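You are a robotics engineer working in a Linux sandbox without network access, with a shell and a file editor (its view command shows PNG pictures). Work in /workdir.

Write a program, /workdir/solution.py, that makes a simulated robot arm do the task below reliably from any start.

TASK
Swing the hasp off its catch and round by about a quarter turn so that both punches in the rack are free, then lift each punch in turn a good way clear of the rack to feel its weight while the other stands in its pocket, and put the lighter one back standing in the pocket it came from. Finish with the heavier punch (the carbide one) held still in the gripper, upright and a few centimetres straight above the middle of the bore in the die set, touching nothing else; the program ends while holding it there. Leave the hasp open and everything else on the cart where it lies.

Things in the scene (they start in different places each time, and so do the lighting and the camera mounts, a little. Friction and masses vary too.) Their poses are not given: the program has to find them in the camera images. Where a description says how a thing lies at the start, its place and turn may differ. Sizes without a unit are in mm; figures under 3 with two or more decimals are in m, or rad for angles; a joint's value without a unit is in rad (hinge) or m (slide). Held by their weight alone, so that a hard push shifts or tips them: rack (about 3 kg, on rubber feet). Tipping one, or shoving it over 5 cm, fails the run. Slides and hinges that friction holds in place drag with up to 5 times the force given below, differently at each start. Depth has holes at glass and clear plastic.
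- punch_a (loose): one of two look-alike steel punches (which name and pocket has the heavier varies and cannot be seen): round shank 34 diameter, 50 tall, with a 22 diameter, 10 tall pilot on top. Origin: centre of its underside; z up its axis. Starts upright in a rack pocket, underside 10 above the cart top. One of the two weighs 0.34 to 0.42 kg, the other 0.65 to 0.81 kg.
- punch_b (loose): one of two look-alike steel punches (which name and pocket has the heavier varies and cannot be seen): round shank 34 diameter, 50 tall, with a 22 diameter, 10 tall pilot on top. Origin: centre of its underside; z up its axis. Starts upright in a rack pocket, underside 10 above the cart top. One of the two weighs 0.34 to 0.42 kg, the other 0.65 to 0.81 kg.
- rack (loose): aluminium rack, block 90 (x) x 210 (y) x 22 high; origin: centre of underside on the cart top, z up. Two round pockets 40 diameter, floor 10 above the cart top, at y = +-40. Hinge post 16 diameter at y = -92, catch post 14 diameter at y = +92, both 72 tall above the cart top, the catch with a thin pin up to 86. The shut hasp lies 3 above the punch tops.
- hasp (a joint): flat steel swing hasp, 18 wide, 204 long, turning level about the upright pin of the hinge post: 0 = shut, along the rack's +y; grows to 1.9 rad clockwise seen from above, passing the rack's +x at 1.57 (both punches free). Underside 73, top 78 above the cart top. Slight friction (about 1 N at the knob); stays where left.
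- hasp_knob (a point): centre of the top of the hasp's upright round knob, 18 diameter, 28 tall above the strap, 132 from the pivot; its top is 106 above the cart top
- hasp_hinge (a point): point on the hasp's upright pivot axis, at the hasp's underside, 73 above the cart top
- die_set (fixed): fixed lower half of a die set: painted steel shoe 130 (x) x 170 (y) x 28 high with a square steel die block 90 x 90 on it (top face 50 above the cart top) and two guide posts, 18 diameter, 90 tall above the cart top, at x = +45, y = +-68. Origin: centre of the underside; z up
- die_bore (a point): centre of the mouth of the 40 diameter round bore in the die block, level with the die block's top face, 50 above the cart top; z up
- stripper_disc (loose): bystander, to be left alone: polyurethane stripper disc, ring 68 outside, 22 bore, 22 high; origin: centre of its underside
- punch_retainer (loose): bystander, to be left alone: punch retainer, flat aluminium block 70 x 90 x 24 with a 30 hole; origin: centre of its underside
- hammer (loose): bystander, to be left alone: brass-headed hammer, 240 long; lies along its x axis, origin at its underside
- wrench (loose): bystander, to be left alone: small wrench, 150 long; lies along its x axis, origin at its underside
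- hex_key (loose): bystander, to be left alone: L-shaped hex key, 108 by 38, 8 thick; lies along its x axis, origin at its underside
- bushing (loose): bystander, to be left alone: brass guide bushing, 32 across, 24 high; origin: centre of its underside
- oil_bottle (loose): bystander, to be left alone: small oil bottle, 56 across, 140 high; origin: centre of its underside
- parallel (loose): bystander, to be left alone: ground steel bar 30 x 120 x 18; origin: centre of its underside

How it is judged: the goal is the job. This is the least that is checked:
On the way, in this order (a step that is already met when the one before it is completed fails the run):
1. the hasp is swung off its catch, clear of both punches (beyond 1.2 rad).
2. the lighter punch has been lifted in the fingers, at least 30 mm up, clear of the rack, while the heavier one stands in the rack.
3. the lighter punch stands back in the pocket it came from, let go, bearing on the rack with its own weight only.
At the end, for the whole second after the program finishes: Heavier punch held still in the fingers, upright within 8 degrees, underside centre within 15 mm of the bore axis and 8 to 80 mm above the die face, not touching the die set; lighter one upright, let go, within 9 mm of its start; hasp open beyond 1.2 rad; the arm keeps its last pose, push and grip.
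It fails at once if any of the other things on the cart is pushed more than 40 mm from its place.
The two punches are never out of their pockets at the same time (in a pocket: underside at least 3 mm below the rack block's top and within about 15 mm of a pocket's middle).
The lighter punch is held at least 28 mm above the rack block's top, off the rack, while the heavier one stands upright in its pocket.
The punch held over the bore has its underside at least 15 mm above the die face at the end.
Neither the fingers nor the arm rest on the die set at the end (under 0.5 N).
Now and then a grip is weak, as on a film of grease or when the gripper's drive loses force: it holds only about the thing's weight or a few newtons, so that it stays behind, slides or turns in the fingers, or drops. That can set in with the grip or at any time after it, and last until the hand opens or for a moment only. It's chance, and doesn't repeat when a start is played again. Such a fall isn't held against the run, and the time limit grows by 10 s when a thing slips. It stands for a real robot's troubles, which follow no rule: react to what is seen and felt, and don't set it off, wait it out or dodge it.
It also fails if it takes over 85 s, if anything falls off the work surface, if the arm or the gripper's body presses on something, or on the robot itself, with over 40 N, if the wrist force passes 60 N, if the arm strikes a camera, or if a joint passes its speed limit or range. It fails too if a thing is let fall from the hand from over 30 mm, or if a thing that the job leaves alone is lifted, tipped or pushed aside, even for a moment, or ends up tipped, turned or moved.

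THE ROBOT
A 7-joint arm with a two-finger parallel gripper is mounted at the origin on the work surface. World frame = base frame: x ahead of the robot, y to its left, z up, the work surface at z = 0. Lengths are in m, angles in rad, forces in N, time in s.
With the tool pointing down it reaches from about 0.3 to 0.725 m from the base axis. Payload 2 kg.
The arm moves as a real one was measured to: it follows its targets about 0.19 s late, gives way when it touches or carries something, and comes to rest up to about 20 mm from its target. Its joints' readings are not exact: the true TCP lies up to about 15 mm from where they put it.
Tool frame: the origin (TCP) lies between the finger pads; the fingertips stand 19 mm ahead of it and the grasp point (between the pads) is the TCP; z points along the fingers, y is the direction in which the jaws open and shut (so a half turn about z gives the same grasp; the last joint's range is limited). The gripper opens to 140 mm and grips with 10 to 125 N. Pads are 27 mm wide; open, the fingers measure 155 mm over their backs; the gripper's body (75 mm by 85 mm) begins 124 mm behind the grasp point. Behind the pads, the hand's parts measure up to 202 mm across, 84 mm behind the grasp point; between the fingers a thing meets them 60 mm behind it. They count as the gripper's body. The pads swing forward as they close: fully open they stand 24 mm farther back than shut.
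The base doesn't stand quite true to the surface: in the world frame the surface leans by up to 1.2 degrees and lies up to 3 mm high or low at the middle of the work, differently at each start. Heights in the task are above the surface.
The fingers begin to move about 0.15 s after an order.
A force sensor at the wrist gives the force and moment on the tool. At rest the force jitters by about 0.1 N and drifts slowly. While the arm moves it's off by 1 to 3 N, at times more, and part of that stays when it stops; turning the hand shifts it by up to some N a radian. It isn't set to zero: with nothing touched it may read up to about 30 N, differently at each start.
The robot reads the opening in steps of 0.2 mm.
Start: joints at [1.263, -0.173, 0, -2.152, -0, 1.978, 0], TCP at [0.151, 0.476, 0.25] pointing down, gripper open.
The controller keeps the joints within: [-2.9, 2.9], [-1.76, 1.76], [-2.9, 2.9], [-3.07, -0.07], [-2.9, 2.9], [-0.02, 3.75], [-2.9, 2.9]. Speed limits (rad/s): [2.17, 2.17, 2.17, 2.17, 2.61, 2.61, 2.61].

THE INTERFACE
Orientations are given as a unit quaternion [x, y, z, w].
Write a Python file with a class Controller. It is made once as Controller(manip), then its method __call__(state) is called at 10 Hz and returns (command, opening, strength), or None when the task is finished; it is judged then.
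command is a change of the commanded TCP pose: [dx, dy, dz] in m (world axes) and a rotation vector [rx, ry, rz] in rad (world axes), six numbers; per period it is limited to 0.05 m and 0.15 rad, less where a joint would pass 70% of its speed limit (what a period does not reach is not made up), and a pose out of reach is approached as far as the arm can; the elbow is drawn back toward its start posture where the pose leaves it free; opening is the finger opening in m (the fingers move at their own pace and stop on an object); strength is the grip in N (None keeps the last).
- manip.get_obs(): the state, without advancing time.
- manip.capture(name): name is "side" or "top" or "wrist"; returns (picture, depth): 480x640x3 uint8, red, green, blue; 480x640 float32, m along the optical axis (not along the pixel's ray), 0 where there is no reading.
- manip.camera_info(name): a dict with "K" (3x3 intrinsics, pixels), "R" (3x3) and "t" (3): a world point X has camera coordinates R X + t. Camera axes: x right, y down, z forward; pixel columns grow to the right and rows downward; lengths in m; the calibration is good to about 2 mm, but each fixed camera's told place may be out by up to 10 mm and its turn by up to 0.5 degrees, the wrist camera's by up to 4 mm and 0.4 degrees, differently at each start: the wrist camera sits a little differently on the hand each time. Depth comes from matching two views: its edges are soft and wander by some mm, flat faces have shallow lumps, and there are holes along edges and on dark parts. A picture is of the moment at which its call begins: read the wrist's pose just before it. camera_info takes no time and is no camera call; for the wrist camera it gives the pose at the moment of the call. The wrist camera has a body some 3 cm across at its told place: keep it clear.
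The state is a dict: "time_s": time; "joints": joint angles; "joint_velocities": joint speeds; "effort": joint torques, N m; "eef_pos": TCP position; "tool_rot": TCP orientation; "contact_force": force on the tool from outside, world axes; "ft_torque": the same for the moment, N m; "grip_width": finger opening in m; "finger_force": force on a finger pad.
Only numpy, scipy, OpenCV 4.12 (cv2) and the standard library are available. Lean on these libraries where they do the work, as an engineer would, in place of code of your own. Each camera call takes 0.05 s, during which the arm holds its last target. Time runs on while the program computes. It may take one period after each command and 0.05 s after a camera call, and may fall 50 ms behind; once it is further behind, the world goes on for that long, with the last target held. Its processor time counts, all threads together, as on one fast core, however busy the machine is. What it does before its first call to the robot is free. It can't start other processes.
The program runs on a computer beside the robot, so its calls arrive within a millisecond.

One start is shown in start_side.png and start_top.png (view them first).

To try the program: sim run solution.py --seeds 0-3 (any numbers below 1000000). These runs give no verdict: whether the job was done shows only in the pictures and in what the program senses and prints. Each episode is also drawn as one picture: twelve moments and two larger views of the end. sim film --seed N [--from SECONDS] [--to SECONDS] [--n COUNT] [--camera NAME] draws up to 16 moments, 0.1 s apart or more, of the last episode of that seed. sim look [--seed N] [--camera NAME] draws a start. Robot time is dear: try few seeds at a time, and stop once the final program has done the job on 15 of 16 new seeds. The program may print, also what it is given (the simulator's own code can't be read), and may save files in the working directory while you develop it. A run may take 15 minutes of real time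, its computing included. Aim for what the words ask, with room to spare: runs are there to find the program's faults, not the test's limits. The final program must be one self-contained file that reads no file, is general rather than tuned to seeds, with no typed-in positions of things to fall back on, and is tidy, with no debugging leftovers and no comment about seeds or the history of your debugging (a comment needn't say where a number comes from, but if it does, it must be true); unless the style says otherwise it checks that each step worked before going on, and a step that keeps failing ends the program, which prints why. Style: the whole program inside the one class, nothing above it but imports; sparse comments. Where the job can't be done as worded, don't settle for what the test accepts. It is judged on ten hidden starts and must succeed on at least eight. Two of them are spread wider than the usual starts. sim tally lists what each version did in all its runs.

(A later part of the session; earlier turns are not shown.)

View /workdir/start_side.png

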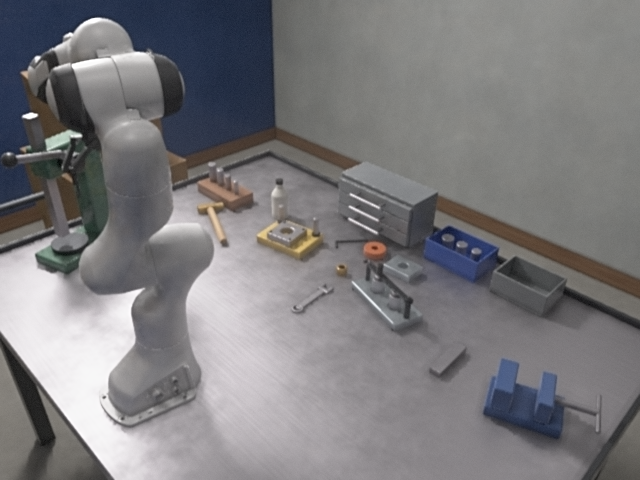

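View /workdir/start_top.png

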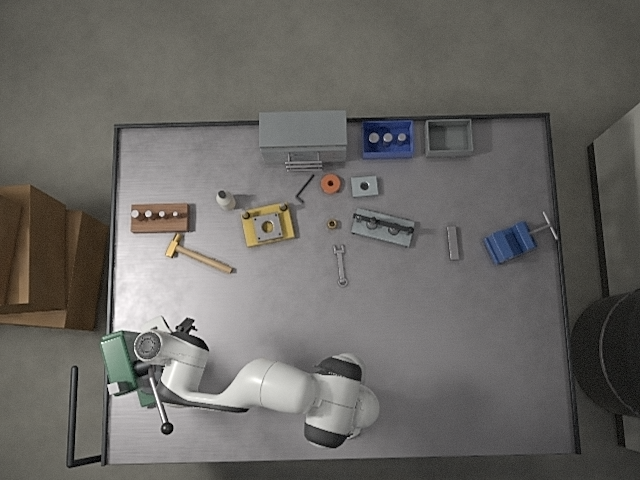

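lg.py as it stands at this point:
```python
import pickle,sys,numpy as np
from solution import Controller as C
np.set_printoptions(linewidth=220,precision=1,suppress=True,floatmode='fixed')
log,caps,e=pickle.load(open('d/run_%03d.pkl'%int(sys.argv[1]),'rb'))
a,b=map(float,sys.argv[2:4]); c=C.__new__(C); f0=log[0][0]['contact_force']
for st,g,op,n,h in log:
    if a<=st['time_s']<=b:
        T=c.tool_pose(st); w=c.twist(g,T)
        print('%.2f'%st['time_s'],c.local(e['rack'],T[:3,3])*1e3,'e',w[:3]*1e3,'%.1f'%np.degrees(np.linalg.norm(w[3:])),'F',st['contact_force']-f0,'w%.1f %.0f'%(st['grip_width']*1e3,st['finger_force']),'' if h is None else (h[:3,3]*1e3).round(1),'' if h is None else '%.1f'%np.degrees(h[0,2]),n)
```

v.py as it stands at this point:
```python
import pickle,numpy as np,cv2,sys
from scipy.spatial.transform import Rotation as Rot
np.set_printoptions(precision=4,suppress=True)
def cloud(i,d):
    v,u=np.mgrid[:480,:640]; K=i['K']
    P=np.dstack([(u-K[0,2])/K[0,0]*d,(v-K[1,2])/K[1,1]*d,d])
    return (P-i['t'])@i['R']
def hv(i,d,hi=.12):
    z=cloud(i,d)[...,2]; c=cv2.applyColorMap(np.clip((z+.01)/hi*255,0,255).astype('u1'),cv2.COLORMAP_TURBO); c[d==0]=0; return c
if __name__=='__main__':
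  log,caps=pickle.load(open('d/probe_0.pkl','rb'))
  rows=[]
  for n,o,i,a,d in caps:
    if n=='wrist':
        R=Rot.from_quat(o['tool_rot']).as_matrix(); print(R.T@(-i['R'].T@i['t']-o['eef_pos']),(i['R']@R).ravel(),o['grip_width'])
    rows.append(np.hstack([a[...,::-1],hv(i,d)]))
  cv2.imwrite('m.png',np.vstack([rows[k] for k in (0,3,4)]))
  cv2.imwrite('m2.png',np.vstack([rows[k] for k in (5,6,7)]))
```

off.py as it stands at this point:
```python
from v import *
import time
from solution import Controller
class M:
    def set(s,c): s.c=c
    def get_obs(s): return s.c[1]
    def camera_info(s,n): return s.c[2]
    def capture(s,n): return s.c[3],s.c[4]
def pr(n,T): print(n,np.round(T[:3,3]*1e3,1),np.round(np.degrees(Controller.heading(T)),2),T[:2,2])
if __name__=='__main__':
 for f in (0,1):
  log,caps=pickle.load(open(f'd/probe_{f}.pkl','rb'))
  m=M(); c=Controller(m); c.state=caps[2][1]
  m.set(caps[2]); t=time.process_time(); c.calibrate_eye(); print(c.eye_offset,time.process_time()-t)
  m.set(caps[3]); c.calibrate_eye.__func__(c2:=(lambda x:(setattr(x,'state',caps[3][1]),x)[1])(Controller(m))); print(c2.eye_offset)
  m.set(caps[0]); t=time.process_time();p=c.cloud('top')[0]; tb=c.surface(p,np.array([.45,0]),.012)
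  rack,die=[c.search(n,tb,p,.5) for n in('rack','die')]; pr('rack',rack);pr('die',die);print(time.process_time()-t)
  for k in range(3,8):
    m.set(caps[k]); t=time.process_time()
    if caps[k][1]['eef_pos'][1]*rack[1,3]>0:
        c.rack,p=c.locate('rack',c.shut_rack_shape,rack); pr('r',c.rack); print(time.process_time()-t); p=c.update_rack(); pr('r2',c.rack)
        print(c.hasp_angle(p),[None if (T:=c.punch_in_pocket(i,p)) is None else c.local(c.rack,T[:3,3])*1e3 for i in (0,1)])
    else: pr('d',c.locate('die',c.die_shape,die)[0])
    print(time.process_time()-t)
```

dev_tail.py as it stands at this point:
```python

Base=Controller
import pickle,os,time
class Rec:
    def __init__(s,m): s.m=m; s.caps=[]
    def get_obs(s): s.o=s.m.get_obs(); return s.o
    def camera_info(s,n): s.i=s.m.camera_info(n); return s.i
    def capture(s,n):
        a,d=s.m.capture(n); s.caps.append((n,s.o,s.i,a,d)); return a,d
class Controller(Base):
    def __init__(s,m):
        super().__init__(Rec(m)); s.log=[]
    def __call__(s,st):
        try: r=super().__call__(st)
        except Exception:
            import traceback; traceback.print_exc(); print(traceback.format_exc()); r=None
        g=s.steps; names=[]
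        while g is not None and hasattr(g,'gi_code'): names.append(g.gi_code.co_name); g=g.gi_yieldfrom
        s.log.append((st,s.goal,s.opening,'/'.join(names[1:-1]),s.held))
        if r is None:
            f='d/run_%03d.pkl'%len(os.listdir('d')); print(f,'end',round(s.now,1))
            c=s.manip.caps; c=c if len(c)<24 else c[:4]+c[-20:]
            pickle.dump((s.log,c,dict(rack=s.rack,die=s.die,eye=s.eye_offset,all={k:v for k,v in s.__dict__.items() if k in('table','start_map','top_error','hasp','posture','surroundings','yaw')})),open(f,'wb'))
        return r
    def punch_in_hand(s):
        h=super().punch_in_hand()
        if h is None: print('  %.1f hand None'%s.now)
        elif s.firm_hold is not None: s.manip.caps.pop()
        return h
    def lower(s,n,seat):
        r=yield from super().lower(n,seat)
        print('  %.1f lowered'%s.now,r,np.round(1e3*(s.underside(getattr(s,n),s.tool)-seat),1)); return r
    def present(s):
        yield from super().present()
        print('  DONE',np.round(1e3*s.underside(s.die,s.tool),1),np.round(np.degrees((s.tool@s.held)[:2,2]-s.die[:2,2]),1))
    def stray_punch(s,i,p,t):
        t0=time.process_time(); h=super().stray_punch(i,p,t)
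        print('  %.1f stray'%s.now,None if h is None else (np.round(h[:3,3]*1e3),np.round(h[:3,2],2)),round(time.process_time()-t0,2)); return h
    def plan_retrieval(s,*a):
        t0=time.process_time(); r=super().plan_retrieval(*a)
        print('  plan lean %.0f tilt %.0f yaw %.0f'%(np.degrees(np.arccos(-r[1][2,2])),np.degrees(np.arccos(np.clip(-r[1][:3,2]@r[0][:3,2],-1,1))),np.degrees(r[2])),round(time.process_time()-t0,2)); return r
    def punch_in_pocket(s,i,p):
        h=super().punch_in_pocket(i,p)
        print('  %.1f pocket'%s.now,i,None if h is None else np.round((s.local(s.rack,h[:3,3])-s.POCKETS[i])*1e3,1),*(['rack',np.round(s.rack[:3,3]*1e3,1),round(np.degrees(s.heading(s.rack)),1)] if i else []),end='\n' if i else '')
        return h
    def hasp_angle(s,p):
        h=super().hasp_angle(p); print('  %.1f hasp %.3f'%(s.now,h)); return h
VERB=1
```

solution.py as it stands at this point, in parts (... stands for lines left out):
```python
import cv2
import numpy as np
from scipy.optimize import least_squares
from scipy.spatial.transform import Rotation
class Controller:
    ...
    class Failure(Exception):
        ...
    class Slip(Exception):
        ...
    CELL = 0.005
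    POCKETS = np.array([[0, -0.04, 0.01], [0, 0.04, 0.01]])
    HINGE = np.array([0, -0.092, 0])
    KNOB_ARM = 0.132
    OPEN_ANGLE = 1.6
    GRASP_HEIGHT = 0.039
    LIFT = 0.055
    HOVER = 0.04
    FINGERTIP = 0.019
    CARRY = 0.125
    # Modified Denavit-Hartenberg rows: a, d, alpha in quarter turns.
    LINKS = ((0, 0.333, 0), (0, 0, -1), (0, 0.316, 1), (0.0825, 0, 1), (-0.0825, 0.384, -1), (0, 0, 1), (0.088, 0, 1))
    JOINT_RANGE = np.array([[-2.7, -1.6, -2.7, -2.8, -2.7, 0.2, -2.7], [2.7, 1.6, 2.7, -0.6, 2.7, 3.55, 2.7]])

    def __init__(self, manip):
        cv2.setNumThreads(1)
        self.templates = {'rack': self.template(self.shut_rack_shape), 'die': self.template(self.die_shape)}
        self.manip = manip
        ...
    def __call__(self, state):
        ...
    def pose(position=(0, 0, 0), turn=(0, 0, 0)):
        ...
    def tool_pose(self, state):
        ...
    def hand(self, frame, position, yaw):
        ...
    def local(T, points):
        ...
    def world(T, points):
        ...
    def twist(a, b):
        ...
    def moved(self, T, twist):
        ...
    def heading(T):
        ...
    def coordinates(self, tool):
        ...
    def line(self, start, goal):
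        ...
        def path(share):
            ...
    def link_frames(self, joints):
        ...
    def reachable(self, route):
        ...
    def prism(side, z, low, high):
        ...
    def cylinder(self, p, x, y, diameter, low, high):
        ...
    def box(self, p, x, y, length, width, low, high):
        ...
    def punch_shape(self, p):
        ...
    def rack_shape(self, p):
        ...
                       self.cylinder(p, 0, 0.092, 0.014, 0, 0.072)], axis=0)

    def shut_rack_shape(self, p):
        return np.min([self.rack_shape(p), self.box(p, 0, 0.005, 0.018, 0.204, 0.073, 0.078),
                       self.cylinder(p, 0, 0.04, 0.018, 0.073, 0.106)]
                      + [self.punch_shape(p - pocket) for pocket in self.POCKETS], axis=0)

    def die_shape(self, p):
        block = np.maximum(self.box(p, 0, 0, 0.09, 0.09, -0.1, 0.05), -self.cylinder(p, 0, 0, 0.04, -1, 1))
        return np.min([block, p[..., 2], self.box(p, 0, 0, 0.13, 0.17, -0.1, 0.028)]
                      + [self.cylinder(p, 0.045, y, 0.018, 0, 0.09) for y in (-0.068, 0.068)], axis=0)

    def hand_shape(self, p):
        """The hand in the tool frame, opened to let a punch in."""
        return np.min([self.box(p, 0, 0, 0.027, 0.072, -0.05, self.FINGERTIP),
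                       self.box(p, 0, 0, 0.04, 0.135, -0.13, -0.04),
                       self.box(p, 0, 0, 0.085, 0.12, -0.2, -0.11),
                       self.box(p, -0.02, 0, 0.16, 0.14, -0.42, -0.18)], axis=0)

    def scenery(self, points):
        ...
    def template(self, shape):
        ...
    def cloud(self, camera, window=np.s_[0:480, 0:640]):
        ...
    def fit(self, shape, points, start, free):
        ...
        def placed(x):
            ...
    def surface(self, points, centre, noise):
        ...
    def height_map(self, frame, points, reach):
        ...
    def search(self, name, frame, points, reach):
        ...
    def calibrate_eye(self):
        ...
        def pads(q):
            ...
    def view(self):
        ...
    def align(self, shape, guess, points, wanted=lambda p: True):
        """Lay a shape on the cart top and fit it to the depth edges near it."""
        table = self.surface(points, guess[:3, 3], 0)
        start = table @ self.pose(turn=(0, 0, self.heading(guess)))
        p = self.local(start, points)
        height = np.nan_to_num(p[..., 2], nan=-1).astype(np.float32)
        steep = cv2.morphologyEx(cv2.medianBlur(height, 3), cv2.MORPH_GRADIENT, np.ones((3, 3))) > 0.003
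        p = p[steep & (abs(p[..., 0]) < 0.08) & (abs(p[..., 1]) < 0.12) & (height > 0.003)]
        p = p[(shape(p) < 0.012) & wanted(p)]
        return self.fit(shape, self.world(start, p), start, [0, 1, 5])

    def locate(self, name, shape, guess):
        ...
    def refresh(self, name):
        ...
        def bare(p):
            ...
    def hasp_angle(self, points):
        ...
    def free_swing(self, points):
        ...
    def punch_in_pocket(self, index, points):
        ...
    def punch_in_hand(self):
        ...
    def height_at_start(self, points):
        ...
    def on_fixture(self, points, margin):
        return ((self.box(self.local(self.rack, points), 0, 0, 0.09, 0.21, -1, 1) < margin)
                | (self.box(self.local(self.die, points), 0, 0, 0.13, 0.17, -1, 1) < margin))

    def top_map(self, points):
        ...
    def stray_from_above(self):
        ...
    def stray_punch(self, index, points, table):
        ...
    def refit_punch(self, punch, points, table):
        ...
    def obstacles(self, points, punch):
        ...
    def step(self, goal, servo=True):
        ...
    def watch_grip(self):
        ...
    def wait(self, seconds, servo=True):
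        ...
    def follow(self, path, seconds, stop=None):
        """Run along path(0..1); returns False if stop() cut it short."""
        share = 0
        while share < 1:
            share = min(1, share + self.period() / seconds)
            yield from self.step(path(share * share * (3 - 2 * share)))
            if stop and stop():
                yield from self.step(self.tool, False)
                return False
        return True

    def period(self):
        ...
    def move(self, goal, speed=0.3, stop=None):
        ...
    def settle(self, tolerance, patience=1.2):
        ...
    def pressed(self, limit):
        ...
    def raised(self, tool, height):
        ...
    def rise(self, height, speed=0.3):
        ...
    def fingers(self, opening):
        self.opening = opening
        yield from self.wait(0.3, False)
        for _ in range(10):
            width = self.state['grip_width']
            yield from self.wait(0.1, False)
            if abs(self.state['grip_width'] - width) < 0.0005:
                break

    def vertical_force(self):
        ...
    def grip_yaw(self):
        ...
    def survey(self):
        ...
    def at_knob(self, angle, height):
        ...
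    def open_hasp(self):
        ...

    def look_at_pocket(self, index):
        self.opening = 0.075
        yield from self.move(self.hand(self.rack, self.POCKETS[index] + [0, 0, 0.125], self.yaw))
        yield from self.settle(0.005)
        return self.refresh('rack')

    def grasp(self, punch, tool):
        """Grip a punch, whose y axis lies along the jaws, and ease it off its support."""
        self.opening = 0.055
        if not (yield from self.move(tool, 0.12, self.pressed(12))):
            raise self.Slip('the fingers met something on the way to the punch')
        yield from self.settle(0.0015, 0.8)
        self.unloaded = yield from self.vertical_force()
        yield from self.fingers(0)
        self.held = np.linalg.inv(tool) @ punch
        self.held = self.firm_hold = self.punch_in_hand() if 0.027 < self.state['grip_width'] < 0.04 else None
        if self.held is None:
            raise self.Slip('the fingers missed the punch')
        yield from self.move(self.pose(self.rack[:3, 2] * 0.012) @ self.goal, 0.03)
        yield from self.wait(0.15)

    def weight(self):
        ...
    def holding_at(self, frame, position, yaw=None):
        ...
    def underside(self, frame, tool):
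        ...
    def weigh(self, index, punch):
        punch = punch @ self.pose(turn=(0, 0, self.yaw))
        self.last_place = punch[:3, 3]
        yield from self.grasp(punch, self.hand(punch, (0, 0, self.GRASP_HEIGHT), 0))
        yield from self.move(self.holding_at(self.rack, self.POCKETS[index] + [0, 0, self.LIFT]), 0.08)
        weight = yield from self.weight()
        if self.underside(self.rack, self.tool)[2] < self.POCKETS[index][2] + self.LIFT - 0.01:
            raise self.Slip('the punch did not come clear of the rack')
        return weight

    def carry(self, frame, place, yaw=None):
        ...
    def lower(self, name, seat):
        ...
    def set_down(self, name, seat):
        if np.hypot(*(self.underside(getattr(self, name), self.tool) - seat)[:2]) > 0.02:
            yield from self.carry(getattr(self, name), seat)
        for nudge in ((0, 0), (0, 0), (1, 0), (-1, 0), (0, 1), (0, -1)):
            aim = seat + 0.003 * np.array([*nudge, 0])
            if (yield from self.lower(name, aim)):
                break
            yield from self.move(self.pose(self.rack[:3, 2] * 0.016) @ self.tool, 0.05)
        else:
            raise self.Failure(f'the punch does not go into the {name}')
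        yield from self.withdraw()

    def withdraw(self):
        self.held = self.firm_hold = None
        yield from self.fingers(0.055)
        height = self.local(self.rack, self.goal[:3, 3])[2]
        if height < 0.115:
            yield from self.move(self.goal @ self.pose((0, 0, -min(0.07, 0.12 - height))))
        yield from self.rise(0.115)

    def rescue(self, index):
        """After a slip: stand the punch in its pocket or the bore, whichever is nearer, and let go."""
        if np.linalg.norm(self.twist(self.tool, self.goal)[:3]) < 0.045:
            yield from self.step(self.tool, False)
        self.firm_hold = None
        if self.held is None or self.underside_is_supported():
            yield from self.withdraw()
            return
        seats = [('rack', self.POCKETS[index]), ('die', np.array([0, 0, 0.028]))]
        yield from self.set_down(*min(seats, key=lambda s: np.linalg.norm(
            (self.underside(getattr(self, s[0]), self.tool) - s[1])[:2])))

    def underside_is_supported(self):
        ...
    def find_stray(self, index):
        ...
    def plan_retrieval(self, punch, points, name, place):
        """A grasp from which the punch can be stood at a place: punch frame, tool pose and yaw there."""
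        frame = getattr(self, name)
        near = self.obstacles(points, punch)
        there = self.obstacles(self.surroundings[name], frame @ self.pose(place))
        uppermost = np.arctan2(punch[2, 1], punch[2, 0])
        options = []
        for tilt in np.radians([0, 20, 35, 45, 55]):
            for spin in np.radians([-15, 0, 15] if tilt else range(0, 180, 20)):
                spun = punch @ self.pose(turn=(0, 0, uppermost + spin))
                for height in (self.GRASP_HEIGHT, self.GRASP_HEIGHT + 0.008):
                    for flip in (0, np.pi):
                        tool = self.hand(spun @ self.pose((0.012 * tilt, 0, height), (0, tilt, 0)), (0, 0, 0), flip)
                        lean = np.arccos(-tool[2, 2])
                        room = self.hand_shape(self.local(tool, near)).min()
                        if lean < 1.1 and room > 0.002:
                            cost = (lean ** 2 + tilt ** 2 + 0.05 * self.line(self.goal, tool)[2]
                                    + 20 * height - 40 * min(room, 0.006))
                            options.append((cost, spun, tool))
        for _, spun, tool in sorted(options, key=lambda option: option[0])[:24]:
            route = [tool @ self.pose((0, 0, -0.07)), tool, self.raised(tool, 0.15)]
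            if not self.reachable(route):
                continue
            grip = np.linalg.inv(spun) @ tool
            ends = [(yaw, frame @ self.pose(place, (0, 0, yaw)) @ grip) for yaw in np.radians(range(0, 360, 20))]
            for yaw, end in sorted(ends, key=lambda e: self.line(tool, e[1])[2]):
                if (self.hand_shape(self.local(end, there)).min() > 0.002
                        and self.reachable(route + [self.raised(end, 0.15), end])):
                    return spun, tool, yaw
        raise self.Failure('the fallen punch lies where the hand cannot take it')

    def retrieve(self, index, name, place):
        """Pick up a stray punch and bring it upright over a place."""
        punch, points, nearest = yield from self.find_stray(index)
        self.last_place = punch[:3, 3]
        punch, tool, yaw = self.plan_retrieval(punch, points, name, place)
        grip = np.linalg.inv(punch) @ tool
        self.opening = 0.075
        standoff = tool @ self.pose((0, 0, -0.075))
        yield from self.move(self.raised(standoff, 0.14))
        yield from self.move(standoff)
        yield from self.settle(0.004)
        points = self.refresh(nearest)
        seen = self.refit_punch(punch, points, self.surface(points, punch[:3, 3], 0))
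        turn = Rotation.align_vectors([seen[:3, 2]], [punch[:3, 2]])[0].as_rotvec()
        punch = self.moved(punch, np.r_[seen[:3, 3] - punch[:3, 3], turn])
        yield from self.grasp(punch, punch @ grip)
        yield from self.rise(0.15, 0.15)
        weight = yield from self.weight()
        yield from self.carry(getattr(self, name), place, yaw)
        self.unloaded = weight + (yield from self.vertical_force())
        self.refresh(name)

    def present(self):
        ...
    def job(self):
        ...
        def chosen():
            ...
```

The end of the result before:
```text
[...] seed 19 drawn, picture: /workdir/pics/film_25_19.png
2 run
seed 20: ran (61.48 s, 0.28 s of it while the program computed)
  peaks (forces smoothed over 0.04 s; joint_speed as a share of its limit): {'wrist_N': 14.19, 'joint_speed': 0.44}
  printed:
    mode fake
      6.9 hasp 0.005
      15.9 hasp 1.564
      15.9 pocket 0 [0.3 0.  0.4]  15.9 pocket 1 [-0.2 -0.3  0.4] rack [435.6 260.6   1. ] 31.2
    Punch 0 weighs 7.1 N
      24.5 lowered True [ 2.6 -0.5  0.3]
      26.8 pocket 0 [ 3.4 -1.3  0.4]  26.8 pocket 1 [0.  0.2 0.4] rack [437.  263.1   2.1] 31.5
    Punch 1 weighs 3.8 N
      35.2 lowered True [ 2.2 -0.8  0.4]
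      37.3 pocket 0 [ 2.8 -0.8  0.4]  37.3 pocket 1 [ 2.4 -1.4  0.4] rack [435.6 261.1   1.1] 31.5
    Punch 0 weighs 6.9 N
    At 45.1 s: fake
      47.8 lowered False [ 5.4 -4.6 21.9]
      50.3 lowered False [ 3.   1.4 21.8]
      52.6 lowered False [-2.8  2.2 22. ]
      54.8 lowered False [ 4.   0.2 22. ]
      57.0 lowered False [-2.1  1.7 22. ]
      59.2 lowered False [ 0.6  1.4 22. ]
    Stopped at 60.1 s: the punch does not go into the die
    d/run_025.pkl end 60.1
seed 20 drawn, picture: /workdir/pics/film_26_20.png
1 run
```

```bash
cd /workdir; rm d/run_024.pkl; touch d/run_024.pkl; python3 lg.py 25 45 53; python3 - <<'E'
from v import *
ims=[]
for f in (22,21,23,25):
    log,caps,e=pickle.load(open(f'd/run_0{f}.pkl','rb')); ims.append(caps[-1][3])
cv2.imwrite('m.png',np.vstack([np.hstack(ims[:2]),np.hstack(ims[2:])])[...,::-1])
E
```

View /workdir/m.png

```text
45.12 [-215.7 -389.1  165.0] e [-16.3  63.2   2.2] 1.1 F [ 0.2 -1.8 -6.3] w31.8 40 [ 1.9  0.0 38.9] -0.4 rescue/set_down/carry/move/follow
45.27 [-231.9 -421.7  165.0] e [-13.5  41.4   2.4] 0.7 F [-0.8 -1.1 -6.4] w31.8 40 [ 2.0  0.0 38.9] -0.6 rescue/set_down/carry/move/follow
45.42 [-239.7 -441.6  162.5] e [-9.8 22.4  0.3] 0.4 F [-0.1 -1.4 -7.3] w31.8 40 [ 1.8  0.0 38.9] -0.0 rescue/set_down/carry/move/follow
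45.58 [-241.0 -453.2  159.8] e [-4.8 11.7 -2.1] 0.5 F [-0.1 -0.8 -7.6] w31.8 40 [ 2.2  0.0 38.9] -0.6 rescue/set_down/carry/settle
45.73 [-241.4 -462.3  158.6] e [-0.3  3.8 -3.0] 0.5 F [-0.2 -0.5 -7.2] w31.8 40 [ 1.9  0.0 38.9] -0.2 rescue/set_down/carry/settle
45.88 [-240.3 -466.7  158.8] e [2.6 1.1 7.8] 0.4 F [ 0.2 -0.6 -7.2] w31.8 40 [ 2.0  0.0 38.9] -0.2 rescue/set_down/lower/lower
46.02 [-239.7 -468.1  159.5] e [ 3.7  0.5 19.1] 0.4 F [ 0.3 -0.5 -6.4] w31.8 40 [ 1.9  0.0 39.0] -0.2 rescue/set_down/lower/lower
46.17 [-240.6 -467.7  157.3] e [ 2.6  0.7 27.3] 0.6 F [-0.2 -0.4 -6.5] w31.8 40 [ 2.1  0.0 38.9] -0.5 rescue/set_down/lower/lower
46.33 [-242.9 -466.5  150.2] e [ 0.0  0.8 30.6] 1.1 F [-0.8 -0.8 -6.8] w31.8 40 [ 2.0  0.0 38.9] -0.3 rescue/set_down/lower/lower
46.48 [-244.0 -466.8  138.9] e [-0.6  0.2 29.8] 1.2 F [-0.3  0.3 -6.5] w31.8 40 [ 2.0  0.0 38.9] -0.4 rescue/set_down/lower/lower
46.62 [-244.1 -466.0  125.8] e [-0.9  1.0 27.2] 1.2 F [-0.0  0.1 -6.8] w31.8 40 [ 2.0  0.0 39.0] -0.3 rescue/set_down/lower/lower
46.77 [-244.2 -465.8  113.1] e [-0.4 -3.3 24.3] 0.9 F [-0.1 -0.1 -7.3] w31.8 40 [ 1.8  0.0 38.9] -0.1 rescue/set_down/lower/lower
46.98 [-244.7 -465.7   99.6] e [-0.7 -3.3 20.9] 0.9 F [-0.9 -0.9 -6.2] w31.8 40 [ 1.9  0.0 38.9] -0.2 rescue/set_down/lower/lower
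47.12 [-243.7 -464.0   92.6] e [-0.4 -1.5 21.4] 1.0 F [-1.1 -0.9 -6.7] w31.8 40 [ 2.1  0.0 38.9] -0.4 rescue/set_down/lower/lower
47.33 [-241.0 -464.5   87.5] e [ 2.3 -0.5 22.1] 0.5 F [-0.8 -0.4 -2.4] w31.8 40 [ 1.9  0.0 38.9] -0.2 rescue/set_down/lower/lower
47.48 [-239.6 -466.4   87.3] e [ 4.5 -1.4 22.0] 0.4 F [-2.2  0.3  4.9] w31.8 41 [ 1.7  0.0 38.9] 0.2 rescue/set_down/lower/lower
47.62 [-238.8 -467.6   87.2] e [ 5.8 -2.0 21.9] 0.5 F [-3.3  0.9  9.8] w31.8 41 [ 1.9  0.0 38.9] -0.2 rescue/set_down/lower/lower
47.77 [-238.9 -467.7   87.2] e [ 5.5 -2.1 20.1] 0.6 F [-3.1  1.2 11.6] w31.8 41 [ 1.8  0.0 38.8] -0.0 rescue/set_down/move/follow
47.92 [-238.5 -468.2   87.2] e [ 5.4 -2.0 15.5] 0.6 F [-3.1  0.7  9.8] w31.8 41 [ 1.7  0.0 38.8] 0.1 rescue/set_down/move/follow
48.08 [-238.3 -468.4   87.2] e [ 4.8 -1.8  9.0] 0.6 F [-3.0  0.6 11.3] w31.8 41 [ 1.8  0.0 38.9] 0.1 rescue/set_down/move/follow
48.23 [-238.4 -468.3   87.2] e [ 3.7 -1.4  1.7] 0.6 F [-2.3  0.1  9.5] w31.8 41 [ 1.8  0.0 38.8] -0.0 rescue/set_down/move/follow
48.38 [-238.5 -468.2   87.3] e [ 2.6 -1.0 -5.4] 0.7 F [-1.4 -0.3  7.2] w31.8 41 [ 1.6  0.0 38.9] 0.2 rescue/set_down/move/follow
48.52 [-238.6 -468.2   87.3] e [  1.6  -0.7 -11.3] 0.7 F [-0.6 -0.9  4.2] w31.8 41 [ 1.8  0.0 38.8] -0.0 rescue/set_down/move/follow
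48.67 [-238.6 -468.2   87.4] e [  1.1  -0.5 -15.0] 0.7 F [ 0.0 -1.2  1.5] w31.8 40 [ 1.7  0.0 38.8] 0.2 rescue/set_down/move/follow
48.83 [-238.6 -468.2   87.5] e [  1.0  -0.5 -15.7] 0.7 F [ 0.1 -1.3 -1.2] w31.8 40 [ 1.5  0.0 38.9] 0.3 rescue/set_down/move/follow
48.98 [-238.7 -467.5   87.6] e [ 6.3 -3.0 -9.7] 1.3 F [-0.3 -1.2 -3.5] w31.8 40 [ 1.8  0.0 38.9] -0.1 rescue/set_down/lower/lower
49.17 [-238.9 -465.8   87.7] e [ 5.4 -1.5 -4.0] 1.4 F [ 0.0 -0.7 -4.8] w31.8 40 [ 1.7  0.0 38.9] 0.0 rescue/set_down/lower/lower
49.38 [-239.6 -462.4   87.6] e [2.9 1.2 1.4] 1.3 F [ 0.1 -0.4 -3.5] w31.8 40 [ 1.7  0.0 38.9] 0.1 rescue/set_down/lower/lower
49.52 [-240.0 -461.3   87.5] e [1.8 2.1 7.0] 1.3 F [ 0.7 -0.2 -2.4] w31.8 40 [ 1.9  0.0 38.9] -0.4 rescue/set_down/lower/lower
49.67 [-240.1 -461.2   87.5] e [ 1.7  2.2 12.5] 1.4 F [ 0.8  0.1 -0.9] w31.8 40 [ 1.6  0.0 38.9] 0.1 rescue/set_down/lower/lower
49.83 [-240.2 -461.1   87.3] e [ 1.4  2.5 18.0] 1.3 F [ 1.3 -0.2  0.4] w31.8 40 [ 1.7  0.0 38.8] 0.0 rescue/set_down/lower/lower
49.98 [-240.3 -461.1   87.3] e [ 1.4  2.4 17.9] 1.4 F [1.5 0.6 2.7] w31.8 40 [ 1.6  0.0 38.9] 0.1 rescue/set_down/lower/lower
50.12 [-240.3 -461.1   87.2] e [ 1.2  2.5 17.8] 1.4 F [0.8 1.3 7.5] w31.8 41 [ 1.8  0.0 38.9] 0.1 rescue/set_down/lower/lower
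50.27 [-240.4 -461.0   87.1] e [ 1.2  2.4 15.7] 1.3 F [0.6 1.5 8.6] w31.8 41 [ 1.6  0.0 38.9] 0.2 rescue/set_down/move/follow
50.42 [-240.4 -461.0   87.1] e [ 1.0  1.9 10.6] 1.1 F [0.5 1.5 8.7] w31.8 41 [ 1.7  0.0 38.8] -0.0 rescue/set_down/move/follow
50.58 [-240.4 -461.1   87.1] e [0.9 1.3 3.7] 0.9 F [0.7 1.9 8.9] w31.8 41 [ 1.6  0.0 38.9] 0.2 rescue/set_down/move/follow
50.73 [-240.5 -461.1   87.1] e [ 0.7  0.6 -3.6] 0.6 F [1.0 2.2 7.5] w31.8 41 [ 1.7  0.0 38.8] 0.0 rescue/set_down/move/follow
50.88 [-240.5 -461.1   87.2] e [  0.6   0.1 -10.2] 0.3 F [1.5 2.0 5.2] w31.8 41 [ 1.6  0.0 38.8] 0.2 rescue/set_down/move/follow
51.02 [-241.4 -461.7   87.3] e [  0.1  -1.3 -14.6] 0.2 F [0.8 1.7 3.4] w31.8 41 [ 1.9  0.0 38.9] -0.2 rescue/set_down/move/follow
51.17 [-243.2 -462.8   87.4] e [ -0.9  -3.2 -15.7] 0.1 F [1.0 1.4 0.8] w31.8 40 [ 1.6  0.0 38.9] 0.1 rescue/set_down/move/follow
51.33 [-244.6 -463.4   87.5] e [-3.6 -3.4 -9.9] 1.6 F [ 0.5  0.3 -2.2] w31.8 40 [ 2.0  0.0 38.9] -0.3 rescue/set_down/lower/lower
51.52 [-245.7 -462.3   87.6] e [-5.3 -3.2 -4.3] 1.5 F [-0.0 -0.8 -3.9] w31.8 40 [ 1.8  0.0 38.9] -0.1 rescue/set_down/lower/lower
51.73 [-244.7 -461.1   87.5] e [-5.1 -1.4  1.2] 1.2 F [-0.9 -1.4 -1.6] w31.8 40 [ 1.7  0.0 38.8] -0.0 rescue/set_down/lower/lower
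51.88 [-243.2 -460.2   87.4] e [-4.5  0.4  6.8] 1.4 F [-0.8 -1.5  0.1] w31.8 40 [ 1.8  0.0 38.9] 0.1 rescue/set_down/lower/lower
52.02 [-242.6 -459.8   87.4] e [-4.2  1.0 12.4] 1.4 F [-1.0 -1.2  0.1] w31.8 40 [ 1.6  0.0 39.0] 0.1 rescue/set_down/lower/lower
52.17 [-242.6 -459.8   87.4] e [-4.3  1.2 18.0] 1.4 F [-1.0 -1.1  0.5] w31.8 40 [ 1.5  0.0 38.9] 0.2 rescue/set_down/lower/lower
52.33 [-242.6 -459.7   87.3] e [-4.3  1.3 17.9] 1.3 F [-1.7 -1.2  4.6] w31.8 41 [ 1.5  0.0 38.9] 0.2 rescue/set_down/lower/lower
52.48 [-242.5 -459.8   87.2] e [-4.3  1.3 17.8] 1.3 F [-2.9 -0.2  8.6] w31.8 41 [ 1.6  0.0 38.9] 0.3 rescue/set_down/lower/lower
52.62 [-242.4 -459.9   87.2] e [-3.8  1.3 15.8] 1.2 F [-3.0 -0.2  8.7] w31.8 41 [ 1.8  0.0 38.8] -0.1 rescue/set_down/move/follow
52.77 [-242.2 -460.0   87.2] e [-3.0  1.0 10.8] 1.1 F [-3.4  0.1  8.7] w31.8 41 [ 1.6  0.0 38.8] 0.2 rescue/set_down/move/follow
52.92 [-241.2 -460.9   87.2] e [-0.7  0.5  4.0] 0.8 F [-2.8  0.2  9.1] w31.8 41 [ 1.8  0.0 38.8] -0.1 rescue/set_down/move/follow
```

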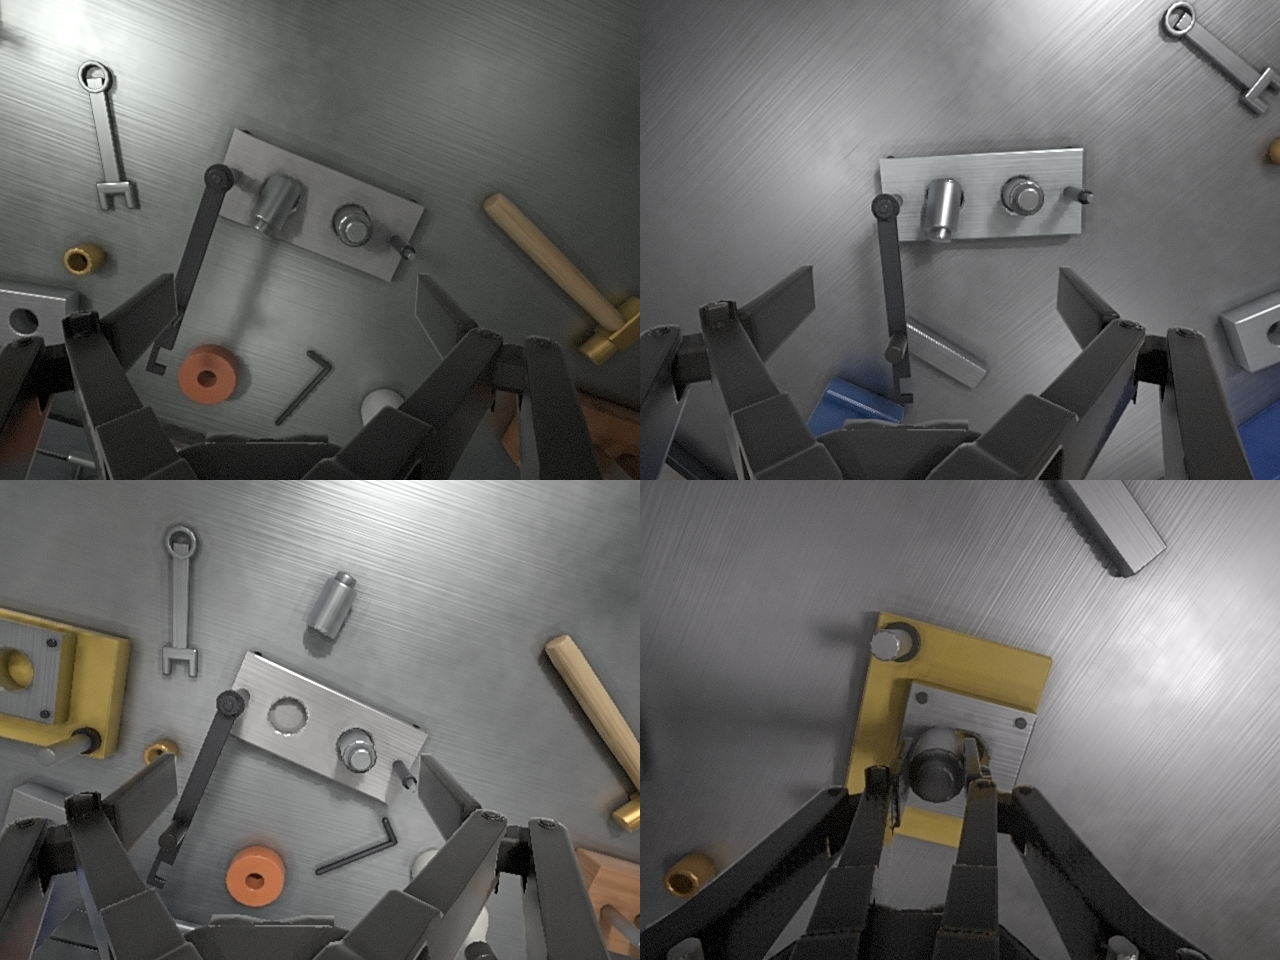

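```bash
cd /workdir; cat > e.py <<'E'
from off import *
np.set_printoptions(precision=1,linewidth=200)
ims=[]
def draw(c,cp,T,col,im):
    i=cp[2]; Tt=c.tool_pose(cp[1])
    a=np.linspace(0,6.3,40)
    for P in (np.c_[.02*np.cos(a),.02*np.sin(a),0*a+.05],np.array([[-.045,-.045,.05],[.045,-.045,.05],[.045,.045,.05],[-.045,.045,.05]]),np.array([[-.065,-.085,.028],[.065,-.085,.028],[.065,.085,.028],[-.065,.085,.028]])):
        X=(c.world(T,P)+Tt[:3,:3]@c.eye_offset)@i['R'].T+i['t']; uv=(X@i['K'].T); uv=uv[:,:2]/uv[:,2:]
        cv2.polylines(im,[np.round((uv+.5)*2).astype(int)],True,col)
for f,ks in ((25,(0,-19,-1)),(20,(0,-2,-1))):
    log,caps,e=pickle.load(open(f'd/run_{f:03d}.pkl','rb'))
    m=M(); c=Controller(m); c.eye_offset=e['eye']; c.rack=e['rack']; W=[x for x in caps if x[0]=='wrist'][1:]
    for k in ks:
        cp=W[k]; m.set(cp); c.held=log[-1][4] if k else None
        im=cv2.resize(cp[3][...,::-1],None,fx=2,fy=2)
        T,sh=c.align(c.die_shape,e['die'],c.view()); print(f,cp[1]['time_s'],sh,c.twist(e['die'],T)*1e3)
        draw(c,cp,T,(0,0,255),im); ims.append(im[200:800,350:900])
cv2.imwrite('m.png',np.vstack([np.hstack(ims[:3]),np.hstack(ims[3:])]))
E
python3 e.py
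```

View /workdir/m.png

```text
25 4.1 0.7210095497953616 [ 1.  -5.1 -0.8 -6.7 -2.7  3. ]
25 57.625 0.7160686427457098 [ 0.   0.2 -0.2  0.3  0.7  3.5]
25 60.125 0.7451612903225806 [ 0.6  0.2 -0.1 -0.4  0.3  6.2]
20 3.2167 0.7140396210163652 [-0.2 -3.9  0.1 -3.9  3.7 -6.2]
20 40.675 0.0 [ 0.   0.   4.  13.6 -6.4  0.6]
20 45.525 0.7195121951219512 [ 0.2  0.   0.   0.1 -0.1 -2.5]
```

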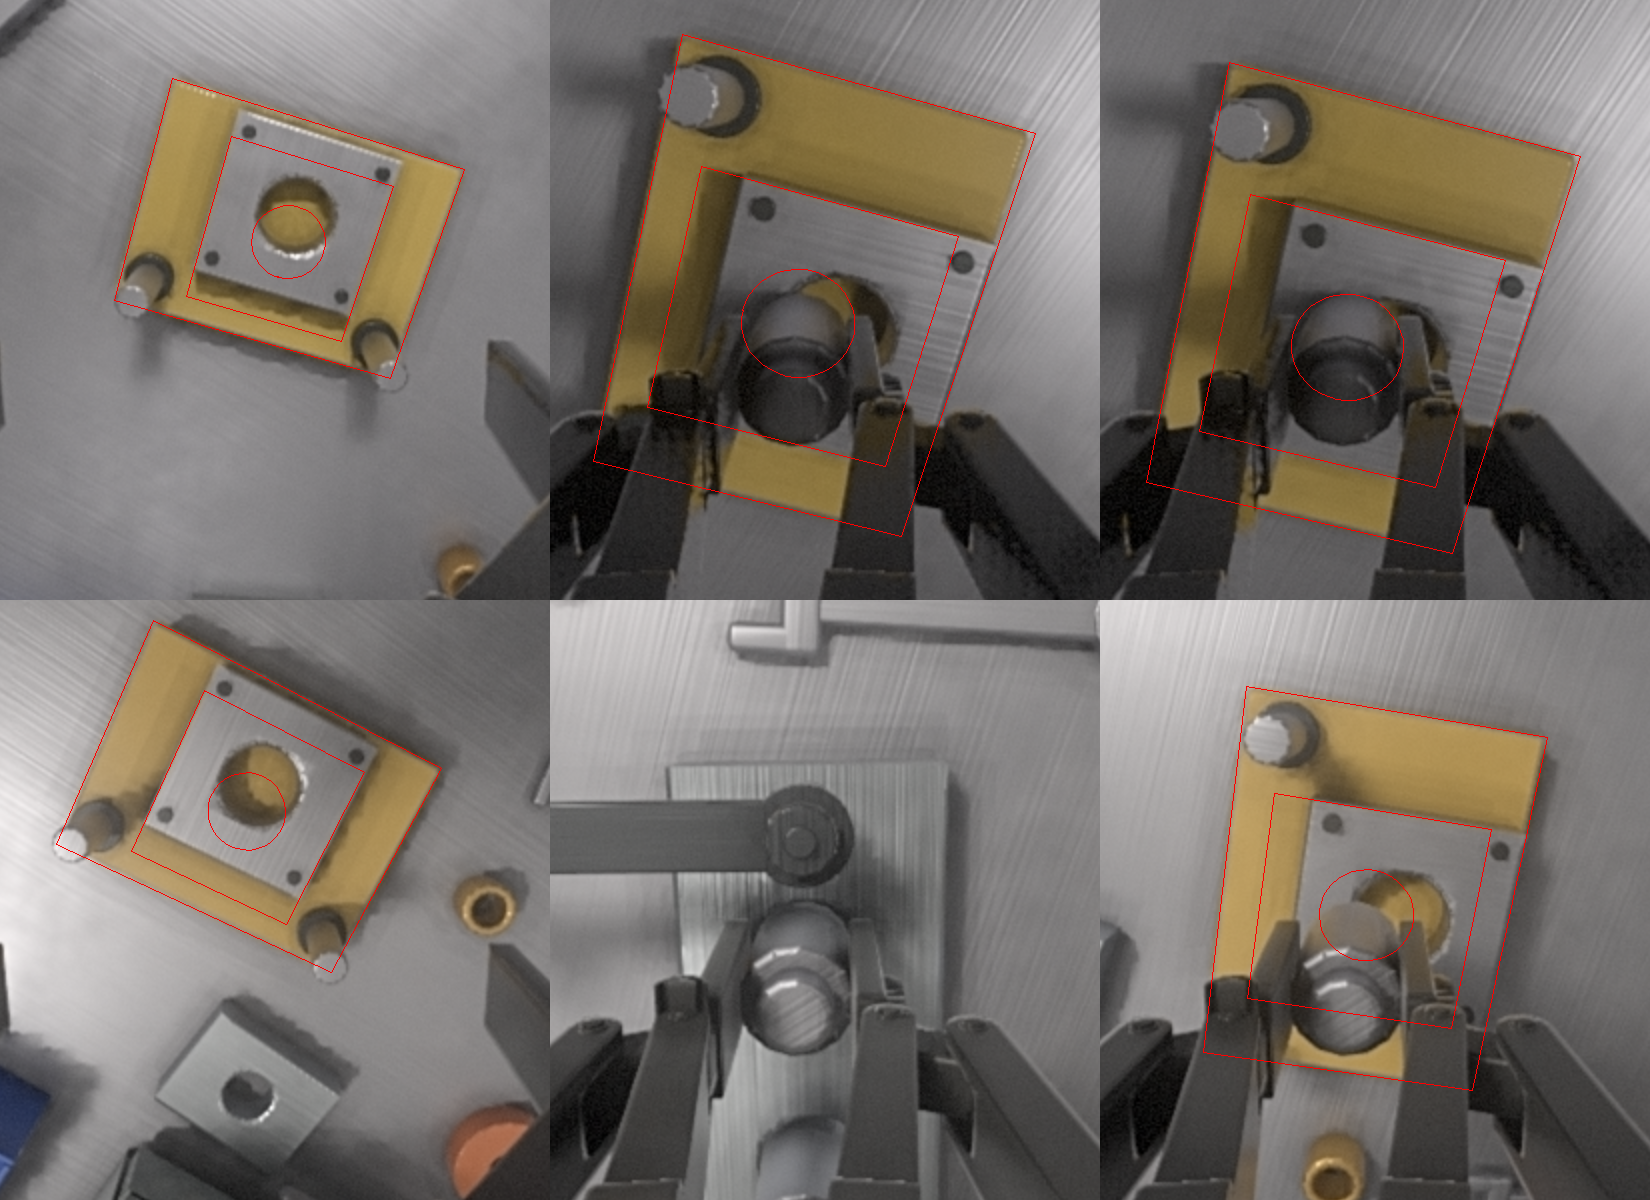

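```bash
cd /workdir; cat > f.py <<'E'
from off import *
import glob
np.set_printoptions(precision=1,linewidth=200)
for f in sorted(glob.glob('d/run_*.pkl')):
    try: log,caps,e=pickle.load(open(f,'rb'))
    except Exception: continue
    m=M(); c=Controller.__new__(Controller); c.manip=m; c.eye_offset=e['eye']; c.held=None
    m.set([x for x in caps if x[0]=='wrist'][1]); P=c.view()
    T,sh=c.align(c.die_shape,e['die'],P)
    blk=lambda p: np.maximum(c.box(p,0,0,.09,.09,-.1,.05),-c.cylinder(p,0,0,.04,-1,1))
    B,s2=c.align(blk,T@c.pose((-.015,0,0)),P,lambda p:p[:,2]>.033)
    print(f,c.local(T,B[:3,3])*1e3,round(s2,2))
E
python3 f.py
```

```text
d/run_002.pkl [-14.7   0.3  -0. ] 0.95
d/run_003.pkl [-15.    0.1   0. ] 0.94
d/run_004.pkl [-14.7   0.2   0. ] 0.94
d/run_005.pkl [-15.   0.  -0.] 0.94
d/run_006.pkl [-15.    0.2   0. ] 0.92
d/run_007.pkl [-15.    0.3   0. ] 0.97
d/run_008.pkl [-14.5  -0.2  -0. ] 0.95
d/run_009.pkl [-14.9   0.4   0. ] 0.96
d/run_010.pkl [-14.9   0.4  -0. ] 0.93
d/run_011.pkl [-14.8   0.2  -0. ] 0.95
d/run_012.pkl [-14.9   0.4  -0. ] 0.96
d/run_013.pkl [-14.2  -0.   -0. ] 0.95
d/run_014.pkl [-14.6   0.2  -0. ] 0.95
d/run_015.pkl [ 0.  -0.1 -0. ] 0.98
d/run_017.pkl [-14.7   0.    0. ] 0.94
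d/run_018.pkl [-14.8   0.4   0. ] 0.95
d/run_019.pkl [-14.8  -0.2   0. ] 0.96
d/run_020.pkl [-14.9   0.3  -0. ] 0.96
d/run_021.pkl [-15.   -0.1  -0. ] 0.96
d/run_022.pkl [-15.1   0.2   0. ] 0.94
d/run_023.pkl [-15.    0.4  -0. ] 0.95
d/run_025.pkl [-14.6  -0.    0. ] 0.94
```

```bash
cd /workdir; python3 - <<'E'
s=open('solution.py').read()
def rep(a,b):
    global s
    assert s.count(a)==1,(a,s.count(a))
    s=s.replace(a,b)
rep("""    def die_shape(self, p):
""","""    def die_shape(self, p):
        \"\"\"The origin is on the bore's axis; the block stands 15 mm off the middle of the shoe.\"\"\"
""")
rep("self.box(p, 0, 0, 0.13, 0.17, -0.1, 0.028)","self.box(p, 0.015, 0, 0.13, 0.17, -0.1, 0.028)")
rep("self.cylinder(p, 0.045, y,","self.cylinder(p, 0.06, y,")
rep("points), 0, 0, 0.13, 0.17, -1, 1)","points), 0.015, 0, 0.13, 0.17, -1, 1)")
rep("(abs(p[..., 0]) < 0.08) & (abs(p[..., 1]) < 0.12)","(abs(p[..., 0]) < 0.09) & (abs(p[..., 1]) < 0.12)")
rep("""            yield from self.move(self.pose(self.rack[:3, 2] * 0.016) @ self.tool, 0.05)
""","""            yield from self.step(self.tool, False)
            yield from self.move(self.pose(self.rack[:3, 2] * 0.015) @ self.goal, 0.05)
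            yield from self.settle(0.004)
""")
open('solution.py','w').write(s)
E
cat > g.py <<'E'
from off import *
np.set_printoptions(precision=0,linewidth=200)
log,caps=pickle.load(open('d/probe_1.pkl','rb'))
for k in (5,7):
    m=M(); c=Controller.__new__(Controller); c.manip=m; c.eye_offset=np.array([.0019,-.0006,0]); m.set(caps[k])
    P,T=c.cloud('wrist'); p=c.local(T,P.reshape(-1,3))*1e3; print(caps[k][1]['grip_width'])
    for z in range(10,-140,-10):
        q=p[(p[:,2]>z)&(p[:,2]<z+10)]
        if len(q)>20: print(z,np.percentile(q[:,0],[1,50]),np.percentile(abs(q[:,1]),[2,90,98]))
E
python3 g.py
```

```text
0.06006
10 [-14.  -1.] [ 30.  71. 158.]
0 [-14.  -7.] [30. 38. 80.]
-10 [-14.  -7.] [30. 36. 76.]
-20 [-14.  -7.] [30. 38. 58.]
-30 [-14.  -7.] [30. 41. 69.]
-40 [-14.  -7.] [30. 42. 72.]
-50 [-17.  -8.] [30. 42. 66.]
-60 [-19. -12.] [30. 50. 67.]
-70 [-14.  -7.] [29. 55. 60.]
-80 [-13. -12.] [26. 58. 63.]
-90 [-13. -12.] [24. 57. 61.]
-100 [-13. -12.] [21. 57. 61.]
-110 [-13. -12.] [19. 57. 60.]
-120 [-17. -11.] [16. 57. 60.]
-130 [-18. -12.] [ 3. 56. 60.]
0.03393
10 [-14.  -8.] [17. 28. 96.]
0 [-14. -11.] [17. 23. 89.]
-10 [-14. -10.] [17. 25. 78.]
-20 [-14.  -9.] [17. 37. 70.]
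-30 [-14.  -9.] [17. 29. 67.]
-40 [-14. -11.] [17. 29. 66.]
-50 [-19.  -9.] [17. 31. 55.]
-60 [-19. -12.] [18. 41. 55.]
-70 [-13.  -6.] [17. 43. 48.]
-80 [-13. -12.] [16. 47. 51.]
-90 [-13. -11.] [15. 48. 52.]
-100 [-13. -11.] [14. 49. 52.]
-110 [-13. -11.] [12. 50. 54.]
-120 [-17. -10.] [11. 52. 55.]
-130 [-18. -12.] [ 3. 52. 56.]
```

```bash
cd /workdir; python3 - <<'E'
s=open('solution.py').read()
def rep(a,b):
    global s
    assert s.count(a)==1,(a,s.count(a))
    s=s.replace(a,b)
rep("""        \"\"\"The hand in the tool frame, opened to let a punch in.\"\"\"
        return np.min([self.box(p, 0, 0, 0.027, 0.072, -0.05, self.FINGERTIP),
                       self.box(p, 0, 0, 0.04, 0.135, -0.13, -0.04),
""","""        \"\"\"The hand in the tool frame, at the narrow opening.\"\"\"
        return np.min([self.box(p, 0, 0, 0.027, self.NARROW + 0.016, -0.05, self.FINGERTIP),
                       self.box(p, 0, 0, 0.038, self.NARROW + 0.026, -0.06, -0.035),
                       self.box(p, 0, 0, 0.038, self.NARROW + 0.064, -0.13, -0.055),
""")
rep("    CARRY = 0.125\n","    CARRY = 0.125\n    NARROW, WIDE = 0.048, 0.058\n")
rep("def grasp(self, punch, tool):","def grasp(self, punch, tool, opening):")
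rep("        self.opening = 0.055\n","        self.opening = opening\n")
rep("(0, 0, self.GRASP_HEIGHT), 0))","(0, 0, self.GRASP_HEIGHT), 0), self.WIDE)")
rep("punch @ grip)\n        yield from self.rise","punch @ grip, self.NARROW)\n        yield from self.rise")
rep("self.fingers(0.055)","self.fingers(self.WIDE if self.goal[2, 2] < -0.98 else self.NARROW)")
rep("[0, 20, 35, 45, 55]","[0, 20, 35, 45, 55, 65]")
open('solution.py','w').write(s)
E
cat > h.py <<'E'
from off import *
for f,name in ((14,'die'),(15,'die'),(21,'rack'),(22,'rack'),(23,'rack')):
    log,caps,e=pickle.load(open(f'd/run_{f:03d}.pkl','rb'))
    m=M(); c=Controller(m); c.__dict__.update(e['all']); c.eye_offset=e['eye']; c.rack=e['rack']; c.die=e['die']@c.pose((-.015,0,0))
    cp=caps[-1] if f!=15 else [x for x in caps if x[1]['time_s']>37][0]
    m.set(cp); c.state=cp[1]; c.tool=c.goal=c.tool_pose(cp[1]); P=c.view(); tb=c.surface(P,c.tool[:3,3],0)
    idx=0 if name=='rack' else 1
    T=c.refit_punch(c.stray_punch(idx,P,tb),P,tb)
    R=c.reachable; cnt=[]
    def rr(route):
        r=R(route); cnt.append((len(route),r)); return r
    c.reachable=rr; t=time.process_time()
    try:
        r=c.plan_retrieval(T,P,name,c.POCKETS[0] if name=='rack' else (0,0,.09))
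        print(f,'lean %.0f tilt %.0f yaw %.0f'%(np.degrees(np.arccos(-r[1][2,2])),np.degrees(np.arccos(np.clip(-r[1][:3,2]@r[0][:3,2],-1,1))),np.degrees(r[2])))
    except c.Failure as w: print(f,w)
    import collections; print(collections.Counter(cnt),time.process_time()-t)
E
OMP_NUM_THREADS=1 python3 h.py
```

```text
14 the fallen punch lies where the hand cannot take it
Counter() 0.0880221080000001
15 lean 36 tilt 55 yaw 280
Counter({(3, True): 1, (5, True): 1}) 0.14181623600000015
21 lean 12 tilt 55 yaw 40
Counter({(3, True): 1, (5, False): 1, (5, True): 1}) 0.13226555100000015
22 lean 11 tilt 55 yaw 140
Counter({(5, False): 3, (3, True): 2, (5, True): 1}) 0.18364740400000024
23 the fallen punch lies where the hand cannot take it
Counter({(3, False): 8}) 0.11635099999999987
```

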